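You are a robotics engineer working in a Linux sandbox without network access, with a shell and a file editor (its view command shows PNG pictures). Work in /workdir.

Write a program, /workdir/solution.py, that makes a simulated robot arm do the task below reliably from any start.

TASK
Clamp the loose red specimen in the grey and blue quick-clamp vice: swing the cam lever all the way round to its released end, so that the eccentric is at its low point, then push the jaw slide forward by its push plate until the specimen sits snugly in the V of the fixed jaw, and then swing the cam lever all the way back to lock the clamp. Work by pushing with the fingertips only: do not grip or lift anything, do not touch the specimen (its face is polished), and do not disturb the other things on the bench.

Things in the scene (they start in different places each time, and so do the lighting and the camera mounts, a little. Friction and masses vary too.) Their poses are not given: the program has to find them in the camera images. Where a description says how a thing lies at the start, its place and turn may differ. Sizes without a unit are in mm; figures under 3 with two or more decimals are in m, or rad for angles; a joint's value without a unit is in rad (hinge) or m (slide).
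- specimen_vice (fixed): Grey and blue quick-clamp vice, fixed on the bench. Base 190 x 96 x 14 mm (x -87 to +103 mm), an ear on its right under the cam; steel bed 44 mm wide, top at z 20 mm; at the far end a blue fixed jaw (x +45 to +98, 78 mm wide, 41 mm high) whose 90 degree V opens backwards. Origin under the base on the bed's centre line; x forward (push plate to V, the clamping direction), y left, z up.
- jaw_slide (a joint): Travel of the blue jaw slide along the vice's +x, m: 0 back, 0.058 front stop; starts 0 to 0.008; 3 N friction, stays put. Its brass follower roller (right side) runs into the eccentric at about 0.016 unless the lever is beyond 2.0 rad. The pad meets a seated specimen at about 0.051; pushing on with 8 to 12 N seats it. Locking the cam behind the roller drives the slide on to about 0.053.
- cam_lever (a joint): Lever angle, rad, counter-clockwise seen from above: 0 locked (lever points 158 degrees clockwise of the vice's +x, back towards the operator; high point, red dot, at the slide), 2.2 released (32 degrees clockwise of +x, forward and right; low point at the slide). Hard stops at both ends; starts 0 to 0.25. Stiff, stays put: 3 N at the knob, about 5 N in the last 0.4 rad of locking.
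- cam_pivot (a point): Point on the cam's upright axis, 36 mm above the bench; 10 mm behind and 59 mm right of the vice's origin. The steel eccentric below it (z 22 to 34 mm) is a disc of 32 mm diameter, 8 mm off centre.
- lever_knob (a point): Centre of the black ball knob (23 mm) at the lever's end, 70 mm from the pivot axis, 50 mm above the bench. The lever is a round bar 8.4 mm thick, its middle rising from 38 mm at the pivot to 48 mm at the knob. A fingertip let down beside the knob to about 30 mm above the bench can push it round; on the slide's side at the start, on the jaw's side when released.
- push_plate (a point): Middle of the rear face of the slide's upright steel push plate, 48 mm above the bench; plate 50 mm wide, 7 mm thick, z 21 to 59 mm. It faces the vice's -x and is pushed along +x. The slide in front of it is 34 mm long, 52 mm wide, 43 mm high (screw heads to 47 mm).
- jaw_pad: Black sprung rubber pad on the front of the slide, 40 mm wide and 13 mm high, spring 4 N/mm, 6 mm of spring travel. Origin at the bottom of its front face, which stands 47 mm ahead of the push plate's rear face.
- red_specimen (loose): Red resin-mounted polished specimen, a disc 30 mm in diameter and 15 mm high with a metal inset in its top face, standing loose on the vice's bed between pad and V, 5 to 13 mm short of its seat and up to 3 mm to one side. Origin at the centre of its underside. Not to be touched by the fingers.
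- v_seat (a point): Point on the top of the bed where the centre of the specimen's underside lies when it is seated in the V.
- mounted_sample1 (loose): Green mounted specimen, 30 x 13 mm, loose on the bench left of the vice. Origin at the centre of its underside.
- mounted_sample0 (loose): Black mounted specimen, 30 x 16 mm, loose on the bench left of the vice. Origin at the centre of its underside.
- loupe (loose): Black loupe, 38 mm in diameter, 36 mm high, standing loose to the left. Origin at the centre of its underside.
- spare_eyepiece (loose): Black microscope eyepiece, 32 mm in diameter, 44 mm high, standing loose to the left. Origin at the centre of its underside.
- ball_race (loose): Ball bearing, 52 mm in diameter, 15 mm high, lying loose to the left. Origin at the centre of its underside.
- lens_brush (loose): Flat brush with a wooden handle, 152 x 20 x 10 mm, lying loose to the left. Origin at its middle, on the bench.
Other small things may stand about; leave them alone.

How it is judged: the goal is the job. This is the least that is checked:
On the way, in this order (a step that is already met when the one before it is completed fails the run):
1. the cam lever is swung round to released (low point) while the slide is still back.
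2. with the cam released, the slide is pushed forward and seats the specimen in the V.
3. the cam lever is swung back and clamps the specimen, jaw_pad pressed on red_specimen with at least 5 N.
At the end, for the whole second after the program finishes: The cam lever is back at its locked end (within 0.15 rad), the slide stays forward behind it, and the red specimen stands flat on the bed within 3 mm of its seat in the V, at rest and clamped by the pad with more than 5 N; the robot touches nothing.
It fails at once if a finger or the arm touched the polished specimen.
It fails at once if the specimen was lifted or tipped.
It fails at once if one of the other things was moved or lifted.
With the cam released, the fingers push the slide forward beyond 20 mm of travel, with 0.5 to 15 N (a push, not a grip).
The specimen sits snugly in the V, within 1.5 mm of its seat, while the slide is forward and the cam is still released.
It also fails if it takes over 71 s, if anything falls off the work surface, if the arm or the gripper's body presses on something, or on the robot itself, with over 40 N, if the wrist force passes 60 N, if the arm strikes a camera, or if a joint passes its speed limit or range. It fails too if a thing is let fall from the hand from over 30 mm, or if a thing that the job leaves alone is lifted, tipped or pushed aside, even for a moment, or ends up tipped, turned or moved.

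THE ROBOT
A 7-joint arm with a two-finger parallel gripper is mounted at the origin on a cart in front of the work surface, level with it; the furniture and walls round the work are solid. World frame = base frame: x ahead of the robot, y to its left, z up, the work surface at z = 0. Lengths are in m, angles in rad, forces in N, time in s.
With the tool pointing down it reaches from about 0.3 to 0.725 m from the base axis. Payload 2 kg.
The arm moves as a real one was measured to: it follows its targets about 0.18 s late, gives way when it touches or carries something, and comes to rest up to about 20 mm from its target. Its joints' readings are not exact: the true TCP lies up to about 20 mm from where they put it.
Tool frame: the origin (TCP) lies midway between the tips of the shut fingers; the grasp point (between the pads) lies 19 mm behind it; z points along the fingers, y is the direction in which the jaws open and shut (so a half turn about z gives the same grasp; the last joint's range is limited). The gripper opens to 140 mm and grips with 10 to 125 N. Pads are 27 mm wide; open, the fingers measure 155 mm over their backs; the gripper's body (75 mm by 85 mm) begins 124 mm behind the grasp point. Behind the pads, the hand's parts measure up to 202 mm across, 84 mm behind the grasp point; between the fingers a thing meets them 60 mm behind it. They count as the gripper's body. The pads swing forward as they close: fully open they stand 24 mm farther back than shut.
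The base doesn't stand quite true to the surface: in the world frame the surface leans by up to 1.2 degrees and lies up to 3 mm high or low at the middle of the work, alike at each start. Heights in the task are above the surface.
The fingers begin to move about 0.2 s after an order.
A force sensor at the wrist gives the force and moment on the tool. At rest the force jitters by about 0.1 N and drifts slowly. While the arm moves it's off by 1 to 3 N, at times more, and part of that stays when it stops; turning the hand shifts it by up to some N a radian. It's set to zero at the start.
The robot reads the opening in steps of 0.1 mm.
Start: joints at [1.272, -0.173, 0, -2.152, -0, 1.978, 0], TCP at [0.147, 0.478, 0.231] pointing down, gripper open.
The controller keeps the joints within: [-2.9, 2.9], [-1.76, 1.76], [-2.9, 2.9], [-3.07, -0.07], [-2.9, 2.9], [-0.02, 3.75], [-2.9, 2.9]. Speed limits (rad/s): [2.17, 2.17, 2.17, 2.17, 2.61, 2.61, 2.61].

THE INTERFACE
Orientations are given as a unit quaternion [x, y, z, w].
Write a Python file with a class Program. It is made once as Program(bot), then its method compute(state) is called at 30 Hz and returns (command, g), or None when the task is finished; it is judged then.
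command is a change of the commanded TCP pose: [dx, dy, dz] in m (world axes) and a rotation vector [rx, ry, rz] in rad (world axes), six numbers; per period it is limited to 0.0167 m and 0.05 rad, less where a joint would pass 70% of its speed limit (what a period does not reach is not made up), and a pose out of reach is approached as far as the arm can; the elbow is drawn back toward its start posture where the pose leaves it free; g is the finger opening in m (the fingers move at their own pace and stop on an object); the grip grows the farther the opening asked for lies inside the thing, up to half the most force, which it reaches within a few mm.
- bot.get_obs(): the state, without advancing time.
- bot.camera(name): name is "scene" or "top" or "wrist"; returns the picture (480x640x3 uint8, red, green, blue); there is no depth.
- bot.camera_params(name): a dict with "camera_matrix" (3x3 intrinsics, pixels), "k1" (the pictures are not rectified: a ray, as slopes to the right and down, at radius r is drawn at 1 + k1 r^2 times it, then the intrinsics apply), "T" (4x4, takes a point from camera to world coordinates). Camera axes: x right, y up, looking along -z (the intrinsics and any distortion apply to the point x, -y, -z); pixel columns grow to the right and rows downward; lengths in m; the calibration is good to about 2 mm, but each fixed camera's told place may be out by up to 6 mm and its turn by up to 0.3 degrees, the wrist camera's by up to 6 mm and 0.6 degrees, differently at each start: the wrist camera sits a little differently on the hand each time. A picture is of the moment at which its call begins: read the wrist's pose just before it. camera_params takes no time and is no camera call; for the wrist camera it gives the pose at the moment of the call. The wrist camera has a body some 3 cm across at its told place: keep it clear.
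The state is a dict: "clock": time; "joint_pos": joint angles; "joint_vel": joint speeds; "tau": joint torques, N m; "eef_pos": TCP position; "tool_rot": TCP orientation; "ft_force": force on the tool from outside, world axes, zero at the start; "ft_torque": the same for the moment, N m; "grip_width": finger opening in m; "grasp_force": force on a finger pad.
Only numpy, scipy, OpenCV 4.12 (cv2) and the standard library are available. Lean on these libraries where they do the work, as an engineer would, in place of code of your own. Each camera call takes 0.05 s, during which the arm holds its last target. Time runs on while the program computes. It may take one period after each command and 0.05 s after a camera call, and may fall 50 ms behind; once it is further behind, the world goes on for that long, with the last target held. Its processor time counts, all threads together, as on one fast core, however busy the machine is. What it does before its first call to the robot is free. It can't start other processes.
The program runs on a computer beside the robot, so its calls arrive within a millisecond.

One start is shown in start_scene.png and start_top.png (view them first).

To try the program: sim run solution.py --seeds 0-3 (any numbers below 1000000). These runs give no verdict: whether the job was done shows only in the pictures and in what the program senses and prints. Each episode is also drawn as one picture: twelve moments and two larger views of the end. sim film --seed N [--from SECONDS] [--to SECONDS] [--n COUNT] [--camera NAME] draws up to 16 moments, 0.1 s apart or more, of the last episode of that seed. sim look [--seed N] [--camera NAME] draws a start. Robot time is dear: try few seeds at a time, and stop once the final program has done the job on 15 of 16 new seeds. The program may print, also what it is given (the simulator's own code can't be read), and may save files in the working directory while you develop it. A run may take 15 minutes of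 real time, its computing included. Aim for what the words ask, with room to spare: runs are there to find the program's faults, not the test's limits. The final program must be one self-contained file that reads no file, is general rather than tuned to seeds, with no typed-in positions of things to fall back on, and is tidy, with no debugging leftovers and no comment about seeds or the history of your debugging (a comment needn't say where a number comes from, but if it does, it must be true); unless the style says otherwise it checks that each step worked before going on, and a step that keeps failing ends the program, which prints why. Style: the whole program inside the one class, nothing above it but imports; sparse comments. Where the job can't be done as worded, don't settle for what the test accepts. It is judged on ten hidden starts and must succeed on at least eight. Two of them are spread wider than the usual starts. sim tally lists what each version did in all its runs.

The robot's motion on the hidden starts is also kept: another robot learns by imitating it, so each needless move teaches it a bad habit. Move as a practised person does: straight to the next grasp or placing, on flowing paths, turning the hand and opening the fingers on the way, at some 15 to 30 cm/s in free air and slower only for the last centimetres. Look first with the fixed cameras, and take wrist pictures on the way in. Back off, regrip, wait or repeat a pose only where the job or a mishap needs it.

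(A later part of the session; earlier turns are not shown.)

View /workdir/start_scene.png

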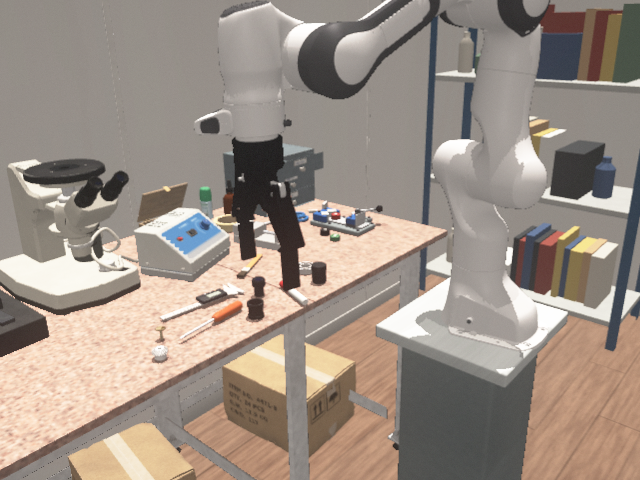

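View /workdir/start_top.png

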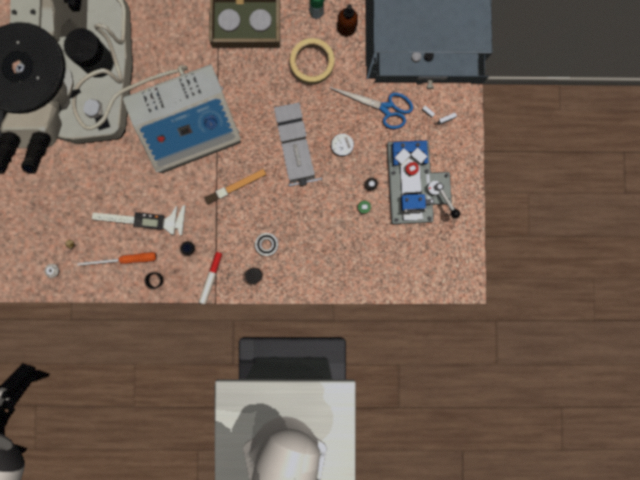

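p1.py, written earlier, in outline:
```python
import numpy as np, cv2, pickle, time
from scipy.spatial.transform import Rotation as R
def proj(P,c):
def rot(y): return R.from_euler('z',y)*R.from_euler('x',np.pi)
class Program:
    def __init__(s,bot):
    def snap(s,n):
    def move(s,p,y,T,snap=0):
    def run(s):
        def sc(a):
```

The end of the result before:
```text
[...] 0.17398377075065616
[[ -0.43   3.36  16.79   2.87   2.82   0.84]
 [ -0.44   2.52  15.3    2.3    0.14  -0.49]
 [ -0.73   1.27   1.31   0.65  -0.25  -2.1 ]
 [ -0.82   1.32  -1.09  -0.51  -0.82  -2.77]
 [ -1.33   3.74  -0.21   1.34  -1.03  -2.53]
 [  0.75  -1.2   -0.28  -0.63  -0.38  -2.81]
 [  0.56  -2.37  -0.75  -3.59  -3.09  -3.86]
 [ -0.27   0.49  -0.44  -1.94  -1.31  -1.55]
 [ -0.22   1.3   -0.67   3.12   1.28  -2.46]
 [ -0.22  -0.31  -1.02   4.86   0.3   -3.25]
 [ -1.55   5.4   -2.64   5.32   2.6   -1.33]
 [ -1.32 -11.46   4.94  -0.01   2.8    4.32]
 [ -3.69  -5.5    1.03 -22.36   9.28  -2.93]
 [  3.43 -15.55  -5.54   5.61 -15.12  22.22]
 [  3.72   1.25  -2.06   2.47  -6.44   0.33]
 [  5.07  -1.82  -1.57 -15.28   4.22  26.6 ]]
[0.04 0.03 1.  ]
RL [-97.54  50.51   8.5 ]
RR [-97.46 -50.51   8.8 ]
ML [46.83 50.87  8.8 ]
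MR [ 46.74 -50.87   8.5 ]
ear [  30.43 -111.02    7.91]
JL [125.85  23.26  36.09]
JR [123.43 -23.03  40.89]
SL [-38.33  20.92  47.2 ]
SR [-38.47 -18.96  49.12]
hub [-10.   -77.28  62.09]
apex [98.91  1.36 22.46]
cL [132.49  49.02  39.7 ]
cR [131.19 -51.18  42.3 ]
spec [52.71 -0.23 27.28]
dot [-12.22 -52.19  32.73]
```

```bash
cd /workdir; cat > ba2.py <<'E'
exec(open('ba.py').read().split('obs=[]')[0])
M0=np.array([(-78,39.5,17),(-78,-39.5,17),(34,39.5,17),(34,-39.5,17),(21,-86,17),(92,17,44),(92,-17,44),(-32,15,47),(-32,-15,47),(-10,-59,52),(72,0,41),(98,39,41),(98,-39,41),(40,0,35),(-12,-40,34)])*1e-3
def W(P,x): return R.from_rotvec(x[3:]).apply(P)+x[:3]
x0=LS(lambda x:(proj(W(M0,x),w[6][2])-A).ravel(),np.r_[o,0,0,a]).x;print(x0*1e3)
obs=[];X=[]
for k,(n,st,c,im) in enumerate(w):
    D=dots(im);u=proj(W(M0[:9],x0),c)
    best=max(((np.exp(-np.min(((u[:,None]+[dx,dy]-D)**2).sum(-1),1)/18).sum(),dx,dy) for dx in range(-24,25) for dy in range(-24,25)))
    d=np.linalg.norm(u[:,None]+best[1:]-D,axis=-1);ok=d.min(1)<5
    print(k,best,d.min(1))
    for i in np.nonzero(ok)[0]: obs.append((k,i,D[d[i].argmin()]))
for i in range(9,15): obs+= [(6,i,A[i]),(9,i,B[i])]
N=len(w)
def f(x):
    Q=x[:45].reshape(-1,3);C=x[45:].reshape(-1,6)
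    pri=np.r_[Q[9,:2]-[-.01,-.059],Q[11]-[.0977,.0387,.041],Q[12]-[.0977,-.0387,.041],Q[7:9,2]-.047,Q[13,2]-.035,Q[14,2]-.034,np.concatenate([Q[i]-Q[i+1]*[1,-1,1] for i in (0,2,5,7)])*5,5*(Q[:4,2]-Q[4,2]),Q[10,1]]/.0003
    Rs=R.from_rotvec(C[:,3:]).as_matrix()
    return np.r_[np.concatenate([(proj(Rs[k]@Q[i]+C[k,:3],w[k][2])-u)/(.2 if i<9 else .5) for k,i,u in obs]),pri,((C-C.mean(0))/[.004,.004,.004,.01,.01,.01]).ravel()]
r=LS(f,np.r_[M0.ravel(),np.tile(x0,N)],loss='soft_l1');print(np.median(abs(r.fun[:2*len(obs)]))*.2)
print(r.x[45:].reshape(-1,6)*1e3)
for n,v in zip(names,r.x[:45].reshape(-1,3)*1e3):print(n,v)
E
python3 ba2.py | tail -50
```

```text
 [ 453.76 -310.25  -56.76]]
[ 451.54 -264.09   -3.5   -30.3    32.04  111.74]
0 (np.float64(6.6335971038816), -5, -3) [ 1.56  0.89  1.16  1.    0.67 38.73 31.78  0.85  0.37]
1 (np.float64(6.777237077621386), -5, -3) [ 0.94  0.38  0.65  0.53  0.11 39.7  32.31  1.52  0.33]
2 (np.float64(6.548782106419189), -7, -5) [ 1.43  1.1   0.29  0.63  1.14 71.2  37.28  1.86  0.36]
3 (np.float64(6.495258266632911), -7, -5) [ 1.04  0.76  0.66  0.39  1.11 75.32 59.11  2.46  0.76]
4 (np.float64(7.430575862647848), -4, -5) [ 1.74  1.23  0.54  0.79  0.76 46.08  0.89  1.99  0.46]
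5 (np.float64(8.592557175939705), 0, -1) [1.01 0.37 0.53 0.59 0.12 0.74 1.06 2.04 0.47]
6 (np.float64(8.527239826749351), 0, -1) [1.63 0.4  0.64 0.46 0.43 0.35 1.71 1.46 0.5 ]
7 (np.float64(8.571397043387165), 1, 2) [0.63 0.57 0.13 0.55 0.86 0.85 1.11 1.92 0.86]
8 (np.float64(8.501994091078931), 2, 8) [1.23 0.73 0.64 1.13 0.99 0.38 0.87 1.72 0.89]
9 (np.float64(8.521178600426513), 2, 9) [1.02 0.56 0.91 1.31 0.91 0.35 0.68 1.76 0.8 ]
10 (np.float64(8.529861945215524), 3, 8) [1.04 0.51 1.2  1.4  0.97 0.38 1.02 1.4  0.09]
11 (np.float64(6.586791249676738), 6, 5) [ 1.71 27.2   0.8   0.88 27.79  0.97  0.94  1.12  0.59]
12 (np.float64(6.514993858617403), 7, 4) [ 1.95 17.91  1.08  1.15  7.93  0.86  1.03  1.01  0.84]
13 (np.float64(6.500385620306511), 6, 4) [ 1.25 21.46  0.93  0.71 10.76  1.79  1.56  0.96  0.29]
14 (np.float64(6.189278005049848), 5, 4) [ 0.79  9.95  1.    0.99 39.45  1.32  1.37  1.03  3.16]
15 (np.float64(4.9751876057687365), 5, 4) [ 1.8   4.48  1.14  0.4  45.26  1.05  1.24  7.85 14.84]
0.04465596150652118
[[ 451.89 -259.66   -0.4   -23.11   17.99  111.59]
 [ 451.92 -259.29   -0.39  -23.26   15.56  111.76]
 [ 452.46 -257.94    0.51  -23.47   16.83  113.27]
 [ 452.46 -257.63    0.87  -22.02   17.72  114.01]
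 [ 452.01 -259.42    0.53  -23.03   18.85  113.96]
 [ 452.3  -263.62   -0.4   -28.25   16.61  112.5 ]
 [ 452.47 -264.1    -0.63  -27.61   18.66  112.88]
 [ 453.75 -265.21   -0.41  -26.4    16.73  111.3 ]
 [ 457.69 -267.     -0.06  -30.35   13.15  112.01]
 [ 458.31 -267.02    0.13  -32.04   14.66  112.4 ]
 [ 457.37 -266.99    0.35  -29.9    13.11  112.32]
 [ 455.98 -265.77    1.76  -22.68   14.51  114.73]
 [ 455.93 -265.24    2.08  -20.97   15.05  114.2 ]
 [ 455.91 -265.17    2.18  -21.69   14.92  114.43]
 [ 455.95 -265.45    1.21  -24.14    8.39  113.38]
 [ 456.8  -265.34   -0.71   -6.72  -25.02  124.48]]
RL [-78.21  38.73  18.66]
RR [-78.13 -38.78  18.66]
ML [31.98 38.75 18.67]
MR [ 31.96 -38.74  18.66]
ear [ 19.66 -84.5   18.66]
JL [91.13 17.34 41.61]
JR [ 91.12 -17.36  41.6 ]
SL [-32.07  16.17  47.04]
SR [-32.06 -14.42  47.03]
hub [-10.   -59.03  59.22]
apex [68.64  0.06 37.74]
cL [97.68 37.64 40.92]
cR [ 97.72 -38.77  41.01]
spec [36.33 -0.41 35.  ]
dot [-12.07 -39.97  34.  ]
```

```bash
cd /workdir; cat > lag.py <<'E'
import pickle,numpy as np
np.set_printoptions(precision=2,suppress=True,linewidth=160)
import glob
res={}
for d in (0,.033,.067,.1,.133,.167):
  for tau in (.03,.06,.09,.12,.15,.18,.21):
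    E=[];V=[]
    for f in glob.glob('d/p1*'):
        log=pickle.load(open(f,'rb'))[0]
        t=np.array([l[0]['clock'] for l in log]);c=np.array([l[1] for l in log]);e=np.array([l[0]['eef_pos'] for l in log])
        m=c[0].copy();M=[]
        for k in range(len(t)):
            if k: m=m+(1-np.exp(-(t[k]-t[k-1])/tau))*(np.array([np.interp(t[k]-d,t[1:],c[:-1,i]) for i in range(3)])-m)
            M.append(m)
        E.append(e-M)
    E=np.vstack(E)*1e3
    res[d,tau]=(np.sqrt((E**2).mean(0)),np.sqrt((np.diff(E,axis=0)**2).mean(0))*30)
for k in sorted(res,key=lambda k:np.linalg.norm(res[k][1]))[:8]:print(k,res[k])
E
python3 lag.py; python3 -c "
import pickle,cv2,numpy as np,glob
from p1 import proj
o=[]
for f in glob.glob('d/p1*'):
    log,pics,_,_=pickle.load(open(f,'rb'))
    for p in pics[2::5]:
        if p[0]!='wrist':continue
        from scipy.spatial.transform import Rotation as R
        u=proj(R.from_quat(p[1]['tool_rot']).apply([[-.0135,-.0075,0],[-.0135,.0075,0]])+p[1]['eef_pos'],p[2]);print(u.round(1).tolist(),p[3][270,338],p[3][258+5,318:364,1])
        o.append(cv2.resize(p[3][230:310,300:380,::-1],None,fx=4,fy=4,interpolation=0))
cv2.imwrite('m.png',np.hstack(o[:6]))
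"
```

View /workdir/m.png

```text
(0.167, 0.09) (array([5.96, 4.58, 2.6 ]), array([12.69,  9.97,  7.09]))
(0.133, 0.12) (array([5.98, 4.44, 2.59]), array([12.64, 10.15,  7.08]))
(0.133, 0.15) (array([5.98, 6.59, 2.68]), array([12.79, 10.86,  7.12]))
(0.167, 0.12) (array([5.99, 6.93, 2.7 ]), array([12.89, 10.74,  7.13]))
(0.1, 0.15) (array([6.02, 4.45, 2.59]), array([12.91, 10.86,  7.17]))
(0.167, 0.06) (array([6.14, 4.24, 2.58]), array([13.13, 10.82,  7.25]))
(0.133, 0.09) (array([6.2 , 4.49, 2.58]), array([13.08, 10.96,  7.24]))
(0.1, 0.18) (array([6.  , 6.41, 2.67]), array([12.98, 11.47,  7.19]))
[[358.0, 250.3], [330.6, 250.3]] [54 43 37] [135 134 111  39  40  41  42  42  42  43  42  43  44  44  44  44  44  44
  44  46  45  47  45  47  47  48  47  48  48  48  57 129 193 202 208 218
 218 210 188 161 142 143 154 162 169 182]
[[358.0, 250.3], [330.6, 250.3]] [59 48 43] [199 204 178  67  46  45  47  46  47  47  47  47  48  48  48  48  48  49
  49  50  50  50  51  51  52  52  52  52  52  52  63 136 188 166 157 176
 187 189 185 177 174 169 169 176 183 188]
[[358.0, 250.3], [330.6, 250.3]] [58 47 43] [201 197 164  65  46  45  46  46  47  46  47  47  48  48  47  48  49  47
  48  47  51  49  48  50  50  50  49  51  51  51  61 146 216 219 219 211
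 201 193 184 171 161 154 161 175 187 193]
[[358.0, 250.3], [330.6, 250.3]] [49 47 47] [144 132 105  58  47  48  48  46  47  48  48  47  49  47  48  48  48  48
  49  48  49  49  50  50  50  50  51  50  51  50  58 109 153 153 151 152
 152 131  96 129 140 120  71  76  75  81]
[[358.0, 250.3], [330.6, 250.3]] [22 23 25] [109 109 113 114 116 118 122 127 132 134 137 137 113  21  23  23  24  23
  25  24  23  23  23  24  23  22  23  22  22  23  22  23  23  23  24  23
  25  23  24  23  22  95 150 151 153 154]
[[358.0, 250.3], [330.6, 250.3]] [25 27 28] [144 143 142 141 140 139 136 135 140 151 155 153 126  23  25  25  25  25
  25  24  25  25  26  26  24  26  25  25  25  24  24  25  25  25  27  23
  24  24  24  26  23  97 155 154 152 152]
[[358.0, 250.3], [330.6, 250.3]] [19 20 23] [130 130 133 138 141 140 136 134 135 135 134 133 109  21  21  22  22  23
  22  21  21  22  23  22  21  19  21  20  21  23  21  21  20  19  22  21
  20  21  22  21  19  74 120 124 126 129]
[[358.0, 250.3], [330.6, 250.3]] [21 22 25] [139 140 139 139 141 141 141 140 140 139 139 137 113  19  22  23  24  23
  22  22  22  23  22  22  22  21  23  23  22  23  23  21  24  23  22  21
  23  21  23  21  19  80 127 128 129 134]
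```

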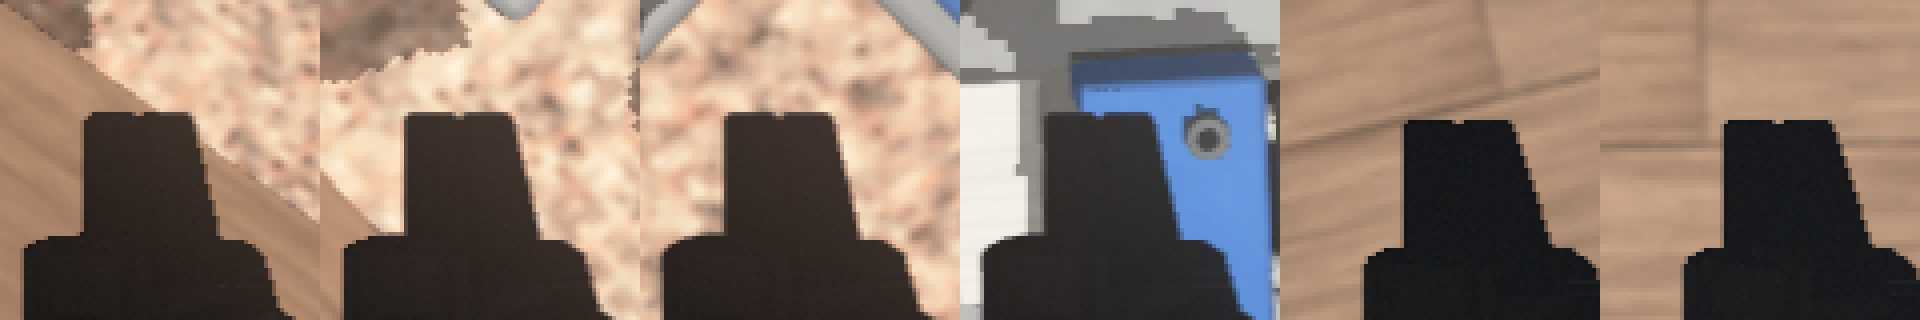

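```bash
cd /workdir; cat > solution.py <<'E'
import itertools
from collections import deque

import cv2
import numpy as np
from scipy.interpolate import BSpline
from scipy.optimize import least_squares
from scipy.spatial import cKDTree
from scipy.spatial.transform import Rotation


class Program:
    """Releases the cam, seats the specimen and locks the cam, pushing with the shut fingertips.

    A place is (x, y, z, hand yaw) of the fingertips in the vice's frame.
    """

    class Failure(Exception):
        pass

    DT = 1 / 30
    TRIES = 3
    ARM_DELAY, ARM_LAG = 0.133, 0.12

    SCREWS = np.array([[-78.2, 38.8, 18.6], [-78.2, -38.8, 18.6], [32.0, 38.8, 18.6], [32.0, -38.8, 18.6],
                       [19.7, -84.5, 18.6], [91.1, 17.4, 41.6], [91.1, -17.4, 41.6]]) / 1000
    PIVOT = np.array([-0.010, -0.059])
    LOCKED_HEADING, RELEASED = np.radians(-158), 2.2
    LEVER, KNOB_RADIUS, KNOB_Z = 0.070, 0.0115, 0.050
    SEAT = np.array([0.0474, 0.0])
    PLATE_X, SLIDE_FRONT_X, SEATED = -0.0656, -0.0246, 0.051

    TIP_HALF_WIDTH, TIP_HALF_THICKNESS = 0.0135, 0.0075
    LEVER_PUSH_Z, PLATE_PUSH_Z, CLEAR_Z = 0.033, 0.041, 0.078
    GAP = 0.012

    def __init__(self, bot):
        self.bot = bot
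        self.state = bot.get_obs()
        x_axis = Rotation.from_quat(self.state["tool_rot"]).apply([1, 0, 0])
        self.target = np.r_[self.state["eef_pos"], np.arctan2(x_axis[1], x_axis[0])]
        self.hand = self.target.copy()
        self.expected = self.target.copy()
        self.sent = deque([np.r_[self.state["clock"], self.target]], maxlen=15)
        self.bias = np.zeros(4)
        self.forces = deque([self.state["ft_force"]], maxlen=8)
        self.tare = np.zeros(3)
        self.vice = self.frame = self.place = None
        self.fixes, self.last_look = 0, -np.inf
        self.brightest = np.zeros((480, 640), np.uint8)
        self.camera_shift = np.zeros(3)
        self.lever = self.slide = self.seat_error = None
        self.steps = self.job()

    def compute(self, state):
        self.sense(state)
        try:
            return next(self.steps), 0.0
        except StopIteration:
            print("Done: the specimen is seated and the cam is locked.")
        except self.Failure as why:
            print(f"Stopped: {why}.")
        return None

    # The job

    def job(self):
        self.find_vice()
        self.place = self.to_vice(self.target)
        yield from self.achieve("release the cam", lambda: self.swing(+1), self.released)
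        yield from self.achieve("seat the specimen", self.push_slide, self.seated)
        yield from self.achieve("lock the cam", lambda: self.swing(-1), self.locked)
        yield from self.withdraw()

    def achieve(self, what, action, check):
        for _ in range(self.TRIES):
            yield from action()
            for _ in range(3):
                if self.look() and check():
                    return
                yield self.step(self.place, learn=False)
            print(f"Did not {what}: lever {self.lever:.2f} rad, slide {self.slide * 1000:.1f} mm.")
        yield from self.withdraw()
        raise self.Failure(f"could not {what} in {self.TRIES} tries")

    def released(self):
        return self.lever > self.RELEASED - 0.08

    def seated(self):
        return self.slide > self.SEATED - 0.002 and self.seat_error < 0.002

    def locked(self):
        return self.lever < 0.08 and self.slide > self.SEATED - 0.001

    def swing(self, sense):
        start = self.lever - sense * self.GAP / self.LEVER
        end = self.RELEASED if sense > 0 else 0.0
        arc = np.array([self.beside_knob(a, sense) for a in np.linspace(start, end - sense * 0.02, 100)])
        if (yield from self.go_to(arc[0])):
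            yield from self.follow(arc, speed=0.09, force_limit=14)
            heading = self.LOCKED_HEADING + end
            yield from self.press(sense * np.array([-np.sin(heading), np.cos(heading), 0]), 9)

    def beside_knob(self, angle, sense):
        heading = self.LOCKED_HEADING + angle
        knob = self.knob_centre(angle)
        # The flat of the fingers faces the knob, as far as the last joint allows.
        x, y = self.to_world(np.r_[knob, 0])[:2]
        yaw = max(heading, np.arctan2(y, x) - 2.65 - self.frame[5])
        reach = sense * (self.KNOB_RADIUS + self.TIP_HALF_THICKNESS)
        return np.array([knob[0] + reach * np.sin(yaw), knob[1] - reach * np.cos(yaw), self.LEVER_PUSH_Z, yaw])

    def push_slide(self):
        travel = np.linspace(self.slide - self.GAP, self.SEATED - 0.002, 50)
        line = np.array([[self.PLATE_X + s - self.TIP_HALF_THICKNESS, 0, self.PLATE_PUSH_Z, -np.pi / 2]
                         for s in travel])
        if (yield from self.go_to(line[0])):
            yield from self.follow(line, speed=0.06, force_limit=9, braking=0.1)
            yield from self.press(np.array([1.0, 0, 0]), 10)

    # Motion

    def go_to(self, goal):
        above = [np.r_[goal[:2], z, goal[3]] for z in (self.CLEAR_Z + 0.02, self.CLEAR_Z - 0.01)]
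        if self.fixes:
            points = self.way_up(self.CLEAR_Z + 0.02) + above + [goal]
        else:
            points = self.way_in(goal) + above + [goal]
        arrived = yield from self.follow(self.spline(points), speed=0.28, force_limit=12, landing=True)
        self.tare = np.mean(self.forces, axis=0)
        return arrived

    def way_in(self, goal):
        high = np.r_[goal[:2], 0.19, goal[3]]
        a, b = self.to_world(self.place), self.to_world(high)
        points = [self.place]
        for share in (0.3, 0.65):
            via = a + share * (b - a)
            via[:2] *= max(1, 0.37 / np.hypot(*via[:2]))
            via[3] += 0.06 * (b[3] - a[3])
            points.append(self.to_vice(via))
        return points + [high]

    def way_up(self, height):
        clear = self.place.copy()
        clear[:3] = self.to_vice(self.hand)[:3] - 0.008 * self.pushing
        return [self.place, clear] + [np.r_[clear[:2], z, clear[3]] for z in (self.CLEAR_Z - 0.01, height)]

    def withdraw(self):
        yield from self.follow(self.spline(self.way_up(0.12)), speed=0.2, force_limit=np.inf)
        for _ in range(6):
            yield self.step(self.place)

    @staticmethod
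    def spline(points):
        knots = np.r_[0, 0, np.linspace(0, 1, len(points) - 1), 1, 1]
        return BSpline(knots, np.array(points), 2)(np.linspace(0, 1, 300))

    def follow(self, path, speed, force_limit, braking=0.5, landing=False):
        """Runs along a path; gives False if something stops the hand first."""
        legs = np.diff(path, axis=0)
        lengths = np.linalg.norm(legs[:, :3], axis=1) + 1e-9
        run = np.r_[0, np.cumsum(lengths)]
        bends = np.linalg.norm(np.gradient(legs[:, :3] / lengths[:, None], axis=0), axis=1) / lengths
        limits = np.minimum(np.sqrt(0.9 / (bends + 1e-9)), 1.4 * lengths / (np.abs(legs[:, 3]) + 1e-9))
        limits = np.r_[np.minimum(limits, speed), 0.01]
        if landing:
            limits[run > run[-1] - 0.03] = np.minimum(limits[run > run[-1] - 0.03], 0.1)
        for i in reversed(range(len(lengths))):
            limits[i] = min(limits[i], np.sqrt(limits[i + 1] ** 2 + 2 * braking * lengths[i]))
        began = self.state["clock"]
        done = pace = waited = 0.0
        while done < run[-1]:
            unloading = self.pushing.any() and self.state["clock"] - began < 0.45
            if not unloading and np.linalg.norm(self.force()) > force_limit:
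                return False
            limit = np.interp(done, run, limits)
            left = run[-1] - done
            if landing and self.place[2] < self.CLEAR_Z + 0.012 and left < 0.07 and not self.lined_up():
                limit = 0.0
                waited += self.DT
                if waited > 2:
                    return False
            pace = np.clip(limit, pace - 1.5 * self.DT, pace + 0.7 * self.DT)
            done += pace * self.DT
            if self.state["clock"] - self.last_look > (0.6 if self.fixes > 2 else 0.2) and self.vice_in_view():
                self.look()
            yield self.step(np.array([np.interp(done, run, c) for c in path.T]), learn=not unloading)
        self.pushing = np.zeros(3)
        return True

    def lined_up(self):
        return self.fixes > 0

    def press(self, direction, force):
        """Leans on a stop until the force is reached."""
        along = Rotation.from_rotvec(self.frame[3:]).apply(direction)
        for _ in range(90):
            short = force + self.force() @ along
            if short < 0.7:
                break
            pace = min(0.002 * short + 0.002, 0.02)
            yield self.step(self.place + np.r_[direction * pace * self.DT, 0], learn=False)
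        lean = -self.bias[:3] @ along
        self.bias[:3] += lean * along
        self.place = self.place + np.r_[lean * direction, 0]
        self.pushing = direction

    def step(self, place, learn=True):
        """One period's command toward a place, less the arm's observed offset from its targets."""
        self.place = place
        self.frame += 0.15 * (self.vice - self.frame)
        if learn:
            self.bias += 0.15 * (self.hand - self.expected - self.bias)
            self.bias = np.clip(self.bias, [-0.03] * 3 + [-0.05], [0.03] * 3 + [0.05])
        change = self.to_world(place) - self.bias - self.target
        change[:3] *= min(1, 0.016 / (np.linalg.norm(change[:3]) + 1e-12))
        change[3] = np.clip(change[3], -0.049, 0.049)
        self.target = self.target + change
        self.sent.append(np.r_[self.bot.get_obs()["clock"] + self.DT, self.target])
        return np.r_[change[:3], 0, 0, change[3]]

    def sense(self, state):
        elapsed, self.state = state["clock"] - self.state["clock"], state
        x_axis = Rotation.from_quat(state["tool_rot"]).apply([1, 0, 0])
        turn = np.angle(complex(*x_axis[:2]) * np.exp(-1j * self.hand[3]))
        self.hand = np.r_[state["eef_pos"], self.hand[3] + turn]
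        times, *columns = np.array(self.sent).T
        delayed = np.array([np.interp(state["clock"] - self.ARM_DELAY, times, c) for c in columns])
        self.expected += (1 - np.exp(-elapsed / self.ARM_LAG)) * (delayed - self.expected)
        self.forces.append(state["ft_force"])

    def force(self):
        return np.mean(list(self.forces)[-3:], axis=0) - self.tare

    # Geometry. A vice pose is its origin and rotation vector, in the frame of the arm's readings.

    @staticmethod
    def placed(points, pose):
        return points @ Rotation.from_rotvec(pose[3:]).as_matrix().T + pose[:3]

    def to_world(self, place):
        return np.r_[self.placed(place[:3], self.frame), place[3] + self.frame[5]]

    def to_vice(self, hand):
        return np.r_[Rotation.from_rotvec(-self.frame[3:]).apply(hand[:3] - self.frame[:3]), hand[3] - self.frame[5]]

    def knob_centre(self, angle):
        heading = self.LOCKED_HEADING + angle
        return np.r_[self.PIVOT + self.LEVER * np.array([np.cos(heading), np.sin(heading)]), self.KNOB_Z]

    @staticmethod
    def project(points, camera):
        T, K = camera["T"], camera["camera_matrix"]
        local = (points - T[:3, 3]) @ T[:3, :3]
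        ray = local[..., :2] * [1, -1] / -local[..., 2:]
        ray = ray * (1 + camera["k1"] * (ray ** 2).sum(-1, keepdims=True))
        return ray * [K[0, 0], K[1, 1]] + K[:2, 2]

    def plan_view(self, image, camera, pose, xs, ys, z):
        """The picture resampled on a level grid of a frame; rows run along x."""
        grid = np.stack(np.broadcast_arrays(xs[:, None], ys[None, :], z), axis=-1)
        pixels = self.project(self.placed(grid, pose), camera).astype(np.float32)
        return cv2.remap(image, pixels, None, cv2.INTER_LINEAR)

    # Vision

    @staticmethod
    def blue_and_red(image):
        r, g, b = cv2.split(image.astype(np.float32) + 5)
        return np.clip((b - r) / (b + r) / 0.3, 0, 1), np.clip(((r - g) / (r + g) - 0.2) / 0.2, 0, 1)

    def find_vice(self):
        camera, image = self.bot.camera_params("top"), self.bot.camera("top")
        cell = 0.0025
        xs, ys = np.arange(0.25, 0.8, cell), np.arange(-0.6, 0.6, cell)
        blue, red = self.blue_and_red(self.plan_view(image, camera, np.zeros(6), xs, ys, 0.04))
        colours = cv2.merge([blue, red])

        # The blue jaw, blue slide and red specimen from above, in mm.
        x, y = np.meshgrid(np.arange(-70, 106, 2.5), np.abs(np.arange(-50, 51, 2.5)), indexing="ij")
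        jaw = (x > 45) & (x < 98) & (y < 39) & (np.abs(x - 65) + np.abs(y - 18) > 17) & ((x > 70) | (y > 28))
        slide = (np.abs(x + 38) < 17) & (y < 26)
        disc = np.abs(np.hypot(x - 38, y) - 10) < 5
        template = cv2.GaussianBlur(np.float32(np.dstack([jaw | slide, disc])), (0, 0), 1)

        count, _, stats, centres = cv2.connectedComponentsWithStats(np.uint8(red > 0.5))
        best, pose = 0.5, None
        for i in range(1, count):
            if stats[i, cv2.CC_STAT_AREA] < 30 or stats[i, 2:4].max() > 20:
                continue
            for yaw in np.radians(np.arange(-80, 81, 2)):
                c, s = np.cos(yaw), np.sin(yaw)
                turn = np.array([[c, s], [-s, c]])
                corner = centres[i] - turn @ [24, 47]
                patch = cv2.warpAffine(colours, np.c_[turn, corner], (49, 79), flags=cv2.WARP_INVERSE_MAP | cv2.INTER_LINEAR)
                _, score, _, at = cv2.minMaxLoc(cv2.matchTemplate(patch, template, cv2.TM_CCOEFF_NORMED))
                if score > best:
                    column, row = corner + turn @ (np.array(at) + [20, 28])
                    best, pose = score, np.array([xs[0] + row * cell, ys[0] + column * cell, 0, 0, 0, yaw])
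        if pose is None:
            raise self.Failure("the vice is not in the top camera's picture")
        self.vice, self.frame = pose, pose.copy()
        self.lever, self.slide = self.read_lever(image, camera, -0.1, 0.45), 0.0

    def vice_in_view(self):
        if np.hypot(*self.to_vice(self.hand)[:2]) > 0.2:
            return False
        pixels = self.project(self.placed(self.SCREWS, self.vice), self.bot.camera_params("wrist"))
        return self.fixes > 0 or (np.abs(pixels - [320, 150]) < [300, 135]).all(axis=1).sum() >= 5

    def look(self):
        """Updates the vice's pose and state from a wrist picture; gives False if it is not recognised."""
        state, camera = self.bot.get_obs(), dict(self.bot.camera_params("wrist"))
        image = self.bot.camera("wrist")
        self.last_look = state["clock"]
        grey = cv2.cvtColor(image, cv2.COLOR_RGB2GRAY)
        camera["T"] = np.array(camera["T"])
        tool = np.r_[state["eef_pos"], Rotation.from_quat(state["tool_rot"]).as_rotvec()]
        self.find_fingertips(grey, camera, tool)
        camera["T"][:3, 3] += Rotation.from_rotvec(tool[3:]).apply(self.camera_shift)
        pose = self.fit_vice(grey, camera)
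        if pose is None:
            return False
        self.vice = pose
        self.fixes += 1
        self.lever = self.read_lever(image, camera, -0.15, self.RELEASED + 0.15)
        self.slide, self.seat_error = self.read_slide(image, camera), self.read_seat_error(image, camera)
        return True

    def find_fingertips(self, grey, camera, tool):
        """Finds how the camera sits on the hand from the black fingertips' outline."""
        self.brightest = np.maximum(self.brightest, grey)
        w, t = self.TIP_HALF_WIDTH, self.TIP_HALF_THICKNESS
        face = np.array([[-w, -t, 0], [-w, t, 0], [-w, t, -0.04], [-w, -t, -0.04]])
        outline = self.project(self.placed(face, tool), camera)
        u, v = np.round(outline[:2].mean(axis=0)).astype(int)
        template = np.full((28, 49), 255, np.uint8)
        cv2.fillConvexPoly(template, np.int32((outline - [u - 24, v - 10]) * 16), 0, cv2.LINE_AA, 4)
        window = np.minimum(self.brightest[v - 40:v + 48, u - 54:u + 55], 110)
        _, score, _, at = cv2.minMaxLoc(cv2.matchTemplate(window, template, cv2.TM_CCOEFF_NORMED))
        if score > 0.8:
            depth = (camera["T"][:3, 3] - tool[:3]) @ camera["T"][:3, 2]
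            right, down = (np.array(at) - 30) * depth / camera["camera_matrix"][0, 0]
            self.camera_shift = Rotation.from_rotvec(-tool[3:]).apply(camera["T"][:3, :3] @ [-right, down, 0])

    def fit_vice(self, grey, camera):
        """The vice's pose from the dark sockets of its screws."""
        zoom = 0.27 / np.linalg.norm(camera["T"][:3, 3] - self.vice[:3])
        shade = np.log(grey.astype(np.float32) + 5)
        core = cv2.GaussianBlur(shade, (0, 0), 1.6 * zoom)
        spots = cv2.GaussianBlur(shade, (0, 0), 3 * zoom) - core
        ring = cv2.circle(np.zeros((17, 17), np.uint8), (8, 8), min(8, round(5 * zoom)), 1)
        peaks = (spots == cv2.dilate(spots, np.ones((7, 7)))) & (spots > 0.07) & (cv2.erode(shade, ring) > core)
        v, u = np.nonzero(peaks[1:-1, 1:-1]) + np.ones((2, 1), int)
        if len(u) < 4:
            return None
        dots = np.stack([u, v], axis=1).astype(float)
        for axis, (du, dv) in enumerate([(1, 0), (0, 1)]):
            before, after = spots[v - dv, u - du], spots[v + dv, u + du]
            dots[:, axis] += 0.5 * (before - after) / (before + after - 2 * spots[v, u] - 1e-9)
        tree = cKDTree(dots)

        # Every pairing of two screws with two nearby dots proposes a similarity of the picture.
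        guess = self.project(self.placed(self.SCREWS, self.vice), camera)
        near = tree.query_ball_point(guess, (25 if self.fixes else 70) * zoom)
        guess, seen = guess @ [1, 1j], dots @ [1, 1j]
        proposals = []
        for i, j in itertools.combinations(range(len(guess)), 2):
            a, b = (m.ravel() for m in np.meshgrid(seen[near[i]], seen[near[j]]))
            gain = (b - a) / (guess[j] - guess[i])
            proposals.append((a[:, None] + gain[:, None] * (guess - guess[i]))[np.abs(gain - 1) < 0.13])
        proposals = np.concatenate(proposals)
        if not len(proposals):
            return None
        misses, partners = tree.query(np.stack([proposals.real, proposals.imag], axis=-1), distance_upper_bound=3.5)
        best = np.argmin((np.minimum(misses, 3.5) ** 2).sum(axis=1))
        found = np.isfinite(misses[best])
        if found.sum() < (4 if self.fixes else 5):
            return None

        screws, pixels = self.SCREWS[found], dots[partners[best][found]]
        slack = np.array([0.005, 0.005, 0.003, 0.008, 0.008, 0.008]) * (1 if self.fixes else 5)

        def errors(pose):
            seen_off = self.project(self.placed(screws, pose), camera) - pixels
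            return np.r_[seen_off.ravel() / 0.3, (pose - self.vice) / slack]

        fit = least_squares(errors, self.vice, method="lm", max_nfev=60)
        return fit.x if np.abs(fit.fun[:-6]).max() < 5 else None

    def read_lever(self, image, camera, low, high):
        """The angle at which the black knob's outline shows best."""
        angles = np.arange(low, high, 0.01)
        centres = self.placed(np.array([self.knob_centre(a) for a in angles]), self.vice)
        sight = centres - camera["T"][:3, 3]
        across = np.cross(sight, [1, 0, 0])
        axes = [a / np.linalg.norm(a, axis=1, keepdims=True) for a in (across, np.cross(sight, across))]
        phase = np.linspace(0, 2 * np.pi, 32, endpoint=False)[:, None, None]
        rim = self.KNOB_RADIUS * (np.cos(phase) * axes[0] + np.sin(phase) * axes[1])
        shade = np.log(np.minimum(image.max(axis=2), 130).astype(np.float32) + 10)
        core, inner, outer = (cv2.remap(shade, self.project(centres + k * rim, camera).astype(np.float32), None,
                                        cv2.INTER_LINEAR, borderMode=cv2.BORDER_REPLICATE) for k in (0.4, 0.85, 1.15))
        score = np.clip(outer - np.maximum(inner, core), -0.5, 0.8).mean(axis=0)
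        return angles[np.argmax(np.convolve(score, np.hanning(7), "same"))]

    def read_slide(self, image, camera):
        xs, ys = np.arange(-0.040, 0.044, 0.0004), np.arange(0.0, 0.022, 0.001)
        blue = self.blue_and_red(self.plan_view(image, camera, self.vice, xs, ys, 0.043))[0].mean(axis=1)
        return xs[np.argmax(np.convolve(blue, np.r_[-np.ones(10), np.ones(10)], "valid")) + 10] - self.SLIDE_FRONT_X

    def read_seat_error(self, image, camera):
        """Distance from the seat to the metal inset in the specimen's red face."""
        offsets = np.arange(-0.03, 0.03, 0.0005)
        view = self.plan_view(image, camera, self.vice, self.SEAT[0] + offsets, self.SEAT[1] + offsets, 0.035)
        contours, tree = cv2.findContours(np.uint8(self.blue_and_red(view)[1] > 0.4), cv2.RETR_CCOMP, cv2.CHAIN_APPROX_NONE)
        holes = [cv2.moments(c) for i, c in enumerate(contours) if tree[0, i, 3] >= 0]
        inset = max(holes, key=lambda m: m["m00"], default=None)
        if inset is None or inset["m00"] < 100:
            return np.inf
        self.dbg = offsets[0] + 0.0005 * np.array([inset["m01"], inset["m10"]]) / inset["m00"]
        return np.hypot(*(offsets[0] + 0.0005 * np.array([inset["m01"], inset["m10"]]) / inset["m00"]))
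E
sed -i 's/        self.tare = np.zeros(3)/        self.tare = np.zeros(3)\n        self.pushing = np.zeros(3)/' solution.py
cat > off.py <<'E'
import pickle,sys,time,numpy as np,cv2
from solution import Program
np.set_printoptions(precision=1,suppress=True,linewidth=160)
class Bot:
    def get_obs(s):return s.p[1]
    def camera_params(s,n):return s.p[2]
    def camera(s,n):return s.p[3]
for f in sys.argv[1:]:
    pics=pickle.load(open(f,'rb'))[1];b=Bot();b.p=pics[0];P=Program(b)
    t=time.process_time();P.find_vice();print(f,P.vice*1e3,P.lever,time.process_time()-t)
    for p in pics[1:]:
        if p[0]!='wrist' or p[1]['clock']<1:continue
        b.p=p;t=time.process_time();ok=P.look()
        print('%.1f'%p[1]['clock'],ok,P.vice*1e3,P.camera_shift*1e3,'lev %.2f sl %.1f'%(P.lever,P.slide*1e3),getattr(P,'dbg',np.zeros(1))*1e3,'%.3f'%(time.process_time()-t))
E
python3 off.py d/p1_4440.pk d/p1_2742.pk
```

```text
d/p1_4440.pk [ 451.4 -236.8    0.     0.     0.   139.6] 0.12999999999999987 0.11855470999999995
5.6 False [ 451.4 -236.8    0.     0.     0.   139.6] [-4.3 -6.1  1. ] lev 0.13 sl 0.0 [0.] 0.006
6.3 False [ 451.4 -236.8    0.     0.     0.   139.6] [-4.9 -6.1  1.1] lev 0.13 sl 0.0 [0.] 0.005
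6.9 False [ 451.4 -236.8    0.     0.     0.   139.6] [-4.9 -6.1  1.1] lev 0.13 sl 0.0 [0.] 0.005
7.7 False [ 451.4 -236.8    0.     0.     0.   139.6] [-4.9 -6.1  1.1] lev 0.13 sl 0.0 [0.] 0.005
8.3 False [ 451.4 -236.8    0.     0.     0.   139.6] [-4.9 -6.1  1.1] lev 0.13 sl 0.0 [0.] 0.005
8.9 False [ 451.4 -236.8    0.     0.     0.   139.6] [-4.9 -6.1  1.1] lev 0.13 sl 0.0 [0.] 0.004
9.7 False [ 451.4 -236.8    0.     0.     0.   139.6] [-4.9 -6.1  1.1] lev 0.13 sl 0.0 [0.] 0.004
10.3 False [ 451.4 -236.8    0.     0.     0.   139.6] [-4.9 -6.1  1.1] lev 0.13 sl 0.0 [0.] 0.004
10.9 False [ 451.4 -236.8    0.     0.     0.   139.6] [-4.9 -6.1  1.1] lev 0.13 sl 0.0 [0.] 0.004
11.7 False [ 451.4 -236.8    0.     0.     0.   139.6] [-4.9 -6.1  1.1] lev 0.13 sl 0.0 [0.] 0.004
12.3 False [ 451.4 -236.8    0.     0.     0.   139.6] [-4.9 -6.1  1.1] lev 0.13 sl 0.0 [0.] 0.004
13.0 False [ 451.4 -236.8    0.     0.     0.   139.6] [-4.9 -6.1  1.1] lev 0.13 sl 0.0 [0.] 0.004
13.7 False [ 451.4 -236.8    0.     0.     0.   139.6] [-4.9 -6.1  1.1] lev 0.13 sl 0.0 [0.] 0.004
14.3 False [ 451.4 -236.8    0.     0.     0.   139.6] [-4.9 -6.1  1.1] lev 0.13 sl 0.0 [0.] 0.004
15.0 False [ 451.4 -236.8    0.     0.     0.   139.6] [-4.9 -6.1  1.1] lev 0.13 sl 0.0 [0.] 0.004
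15.7 False [ 451.4 -236.8    0.     0.     0.   139.6] [-4.9 -6.1  1.1] lev 0.13 sl 0.0 [0.] 0.004
d/p1_2742.pk [ 507.8 -194.4    0.     0.     0.  -384. ] 0.13999999999999987 0.11219925700000011
5.6 False [ 507.8 -194.4    0.     0.     0.  -384. ] [-5.4 -0.6  1.2] lev 0.14 sl 0.0 [0.] 0.004
6.3 False [ 507.8 -194.4    0.     0.     0.  -384. ] [-5.4 -0.6  1.2] lev 0.14 sl 0.0 [0.] 0.005
6.9 False [ 507.8 -194.4    0.     0.     0.  -384. ] [-5.4 -0.6  1.2] lev 0.14 sl 0.0 [0.] 0.005
7.7 False [ 507.8 -194.4    0.     0.     0.  -384. ] [-5.4 -0.6  1.2] lev 0.14 sl 0.0 [0.] 0.005
8.3 False [ 507.8 -194.4    0.     0.     0.  -384. ] [-5.4 -0.6  1.2] lev 0.14 sl 0.0 [0.] 0.005
8.9 False [ 507.8 -194.4    0.     0.     0.  -384. ] [-5.4 -0.6  1.2] lev 0.14 sl 0.0 [0.] 0.005
9.7 False [ 507.8 -194.4    0.     0.     0.  -384. ] [-5.4 -0.6  1.2] lev 0.14 sl 0.0 [0.] 0.004
10.3 False [ 507.8 -194.4    0.     0.     0.  -384. ] [-5.4 -0.6  1.2] lev 0.14 sl 0.0 [0.] 0.004
10.9 False [ 507.8 -194.4    0.     0.     0.  -384. ] [-5.4 -0.6  1.2] lev 0.14 sl 0.0 [0.] 0.004
11.7 False [ 507.8 -194.4    0.     0.     0.  -384. ] [-5.4 -0.6  1.2] lev 0.14 sl 0.0 [0.] 0.004
12.3 False [ 507.8 -194.4    0.     0.     0.  -384. ] [-5.4 -0.6  1.2] lev 0.14 sl 0.0 [0.] 0.004
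13.0 False [ 507.8 -194.4    0.     0.     0.  -384. ] [-5.4 -0.6  1.2] lev 0.14 sl 0.0 [0.] 0.005
13.7 False [ 507.8 -194.4    0.     0.     0.  -384. ] [-5.4 -0.6  1.2] lev 0.14 sl 0.0 [0.] 0.005
14.3 False [ 507.8 -194.4    0.     0.     0.  -384. ] [-5.4 -0.6  1.2] lev 0.14 sl 0.0 [0.] 0.005
15.0 False [ 507.8 -194.4    0.     0.     0.  -384. ] [-5.4 -0.6  1.2] lev 0.14 sl 0.0 [0.] 0.005
15.7 False [ 507.8 -194.4    0.     0.     0.  -384. ] [-5.4 -0.6  1.2] lev 0.14 sl 0.0 [0.] 0.005
```

```bash
cd /workdir; cat > dbg.py <<'E'
import pickle,numpy as np,cv2
from solution import Program
src=open('solution.py').read().replace("        proposals = []\n","        proposals = []; print(len(dots),guess,[len(n) for n in near],zoom)\n").replace("        found = np","        print(misses[best])\n        found = np").replace("        return fit.x if","        print(fit.fun,fit.nfev)\n        return fit.x if")
exec(src)
exec(open('off.py').read().replace('from solution import Program','').replace('pics[1:]','pics[1:3]'))
E
python3 dbg.py d/p1_4440.pk
```

```text
d/p1_4440.pk [ 451.4 -236.8    0.     0.     0.   139.6] 0.12999999999999987 0.11659625799999995
104 [259. +151.4j 338.8+192.1j 316.5 +27.8j 400.4 +73.8j 440.6+113.6j 378.1 -43.5j 419.5 -19.7j] [3, 3, 1, 0, 4, 0, 0] 0.6885505652882482
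[inf 0.  0.  inf 2.2 inf inf]
5.6 False [ 451.4 -236.8    0.     0.     0.   139.6] [-4.3 -6.1  1. ] lev 0.13 sl 0.0 [0.] 0.006
```

```bash
cd /workdir; python3 - <<'E'
s=open('solution.py').read()
s=s.replace("min(8, round(5 * zoom)), 1)","min(8, round(6 * zoom)), 1)")
s=s.replace("(cv2.erode(shade, ring) > core)","(cv2.erode(shade, ring) > shade + 0.05)")
open('solution.py','w').write(s)
E
python3 dbg.py d/p1_4440.pk; python3 off.py d/p1_4440.pk
```

```text
d/p1_4440.pk [ 451.4 -236.8    0.     0.     0.   139.6] 0.12999999999999987 0.11353473600000008
241 [259. +151.4j 338.8+192.1j 316.5 +27.8j 400.4 +73.8j 440.6+113.6j 378.1 -43.5j 419.5 -19.7j] [7, 13, 7, 2, 8, 0, 0] 0.6885505652882482
[inf 0.  0.  inf 2.2 inf inf]
5.6 False [ 451.4 -236.8    0.     0.     0.   139.6] [-4.3 -6.1  1. ] lev 0.13 sl 0.0 [0.] 0.006
d/p1_4440.pk [ 451.4 -236.8    0.     0.     0.   139.6] 0.12999999999999987 0.116322641
5.6 False [ 451.4 -236.8    0.     0.     0.   139.6] [-4.3 -6.1  1. ] lev 0.13 sl 0.0 [0.] 0.006
6.3 False [ 451.4 -236.8    0.     0.     0.   139.6] [-4.9 -6.1  1.1] lev 0.13 sl 0.0 [0.] 0.005
6.9 False [ 451.4 -236.8    0.     0.     0.   139.6] [-4.9 -6.1  1.1] lev 0.13 sl 0.0 [0.] 0.005
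7.7 False [ 451.4 -236.8    0.     0.     0.   139.6] [-4.9 -6.1  1.1] lev 0.13 sl 0.0 [0.] 0.004
8.3 False [ 451.4 -236.8    0.     0.     0.   139.6] [-4.9 -6.1  1.1] lev 0.13 sl 0.0 [0.] 0.005
8.9 True [ 459.1 -259.1   -1.2  -17.5  -20.   113.5] [-4.9 -6.1  1.1] lev 0.19 sl 5.0 [-10.4  -0.4] 0.018
9.7 True [ 458.7 -258.7   -0.2  -16.4  -18.8  112.4] [-4.9 -6.1  1.1] lev 0.19 sl 5.0 [-10.6  -0.8] 0.016
10.3 True [ 458.7 -259.1   -1.6  -18.1  -14.3  114.1] [-4.9 -6.1  1.1] lev 0.19 sl 4.6 [-10.2  -0.4] 0.015
10.9 True [ 458.4 -259.1   -0.9  -20.1    0.5  113.3] [-4.9 -6.1  1.1] lev 0.18 sl 4.2 [-10.2  -0.4] 0.015
11.7 True [ 458.6 -259.3   -1.3  -27.2    9.4  114.3] [-4.9 -6.1  1.1] lev 0.17 sl 3.8 [-10.2  -0.4] 0.016
12.3 True [ 458.8 -259.4   -0.8  -27.5   11.3  113.3] [-4.9 -6.1  1.1] lev 0.17 sl 3.8 [-10.2  -0.4] 0.016
13.0 True [ 461.4 -260.4   -0.1  -21.7   12.7  117.2] [-4.9 -6.1  1.1] lev 0.62 sl 3.8 [-10.6  -0.4] 0.016
13.7 False [ 461.4 -260.4   -0.1  -21.7   12.7  117.2] [-4.9 -6.1  1.1] lev 0.62 sl 3.8 [-10.6  -0.4] 0.004
14.3 False [ 461.4 -260.4   -0.1  -21.7   12.7  117.2] [-4.9 -6.1  1.1] lev 0.62 sl 3.8 [-10.6  -0.4] 0.004
15.0 True [ 461.7 -260.2    0.   -22.5   11.9  112.7] [-4.9 -6.1  1.1] lev 0.21 sl 3.4 [-10.8  -0.6] 0.015
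15.7 True [ 461.4 -260.3    0.8  -23.7   13.   116.9] [-4.9 -6.1  1.1] lev 0.37 sl 3.4 [-10.9  -0.5] 0.015
```

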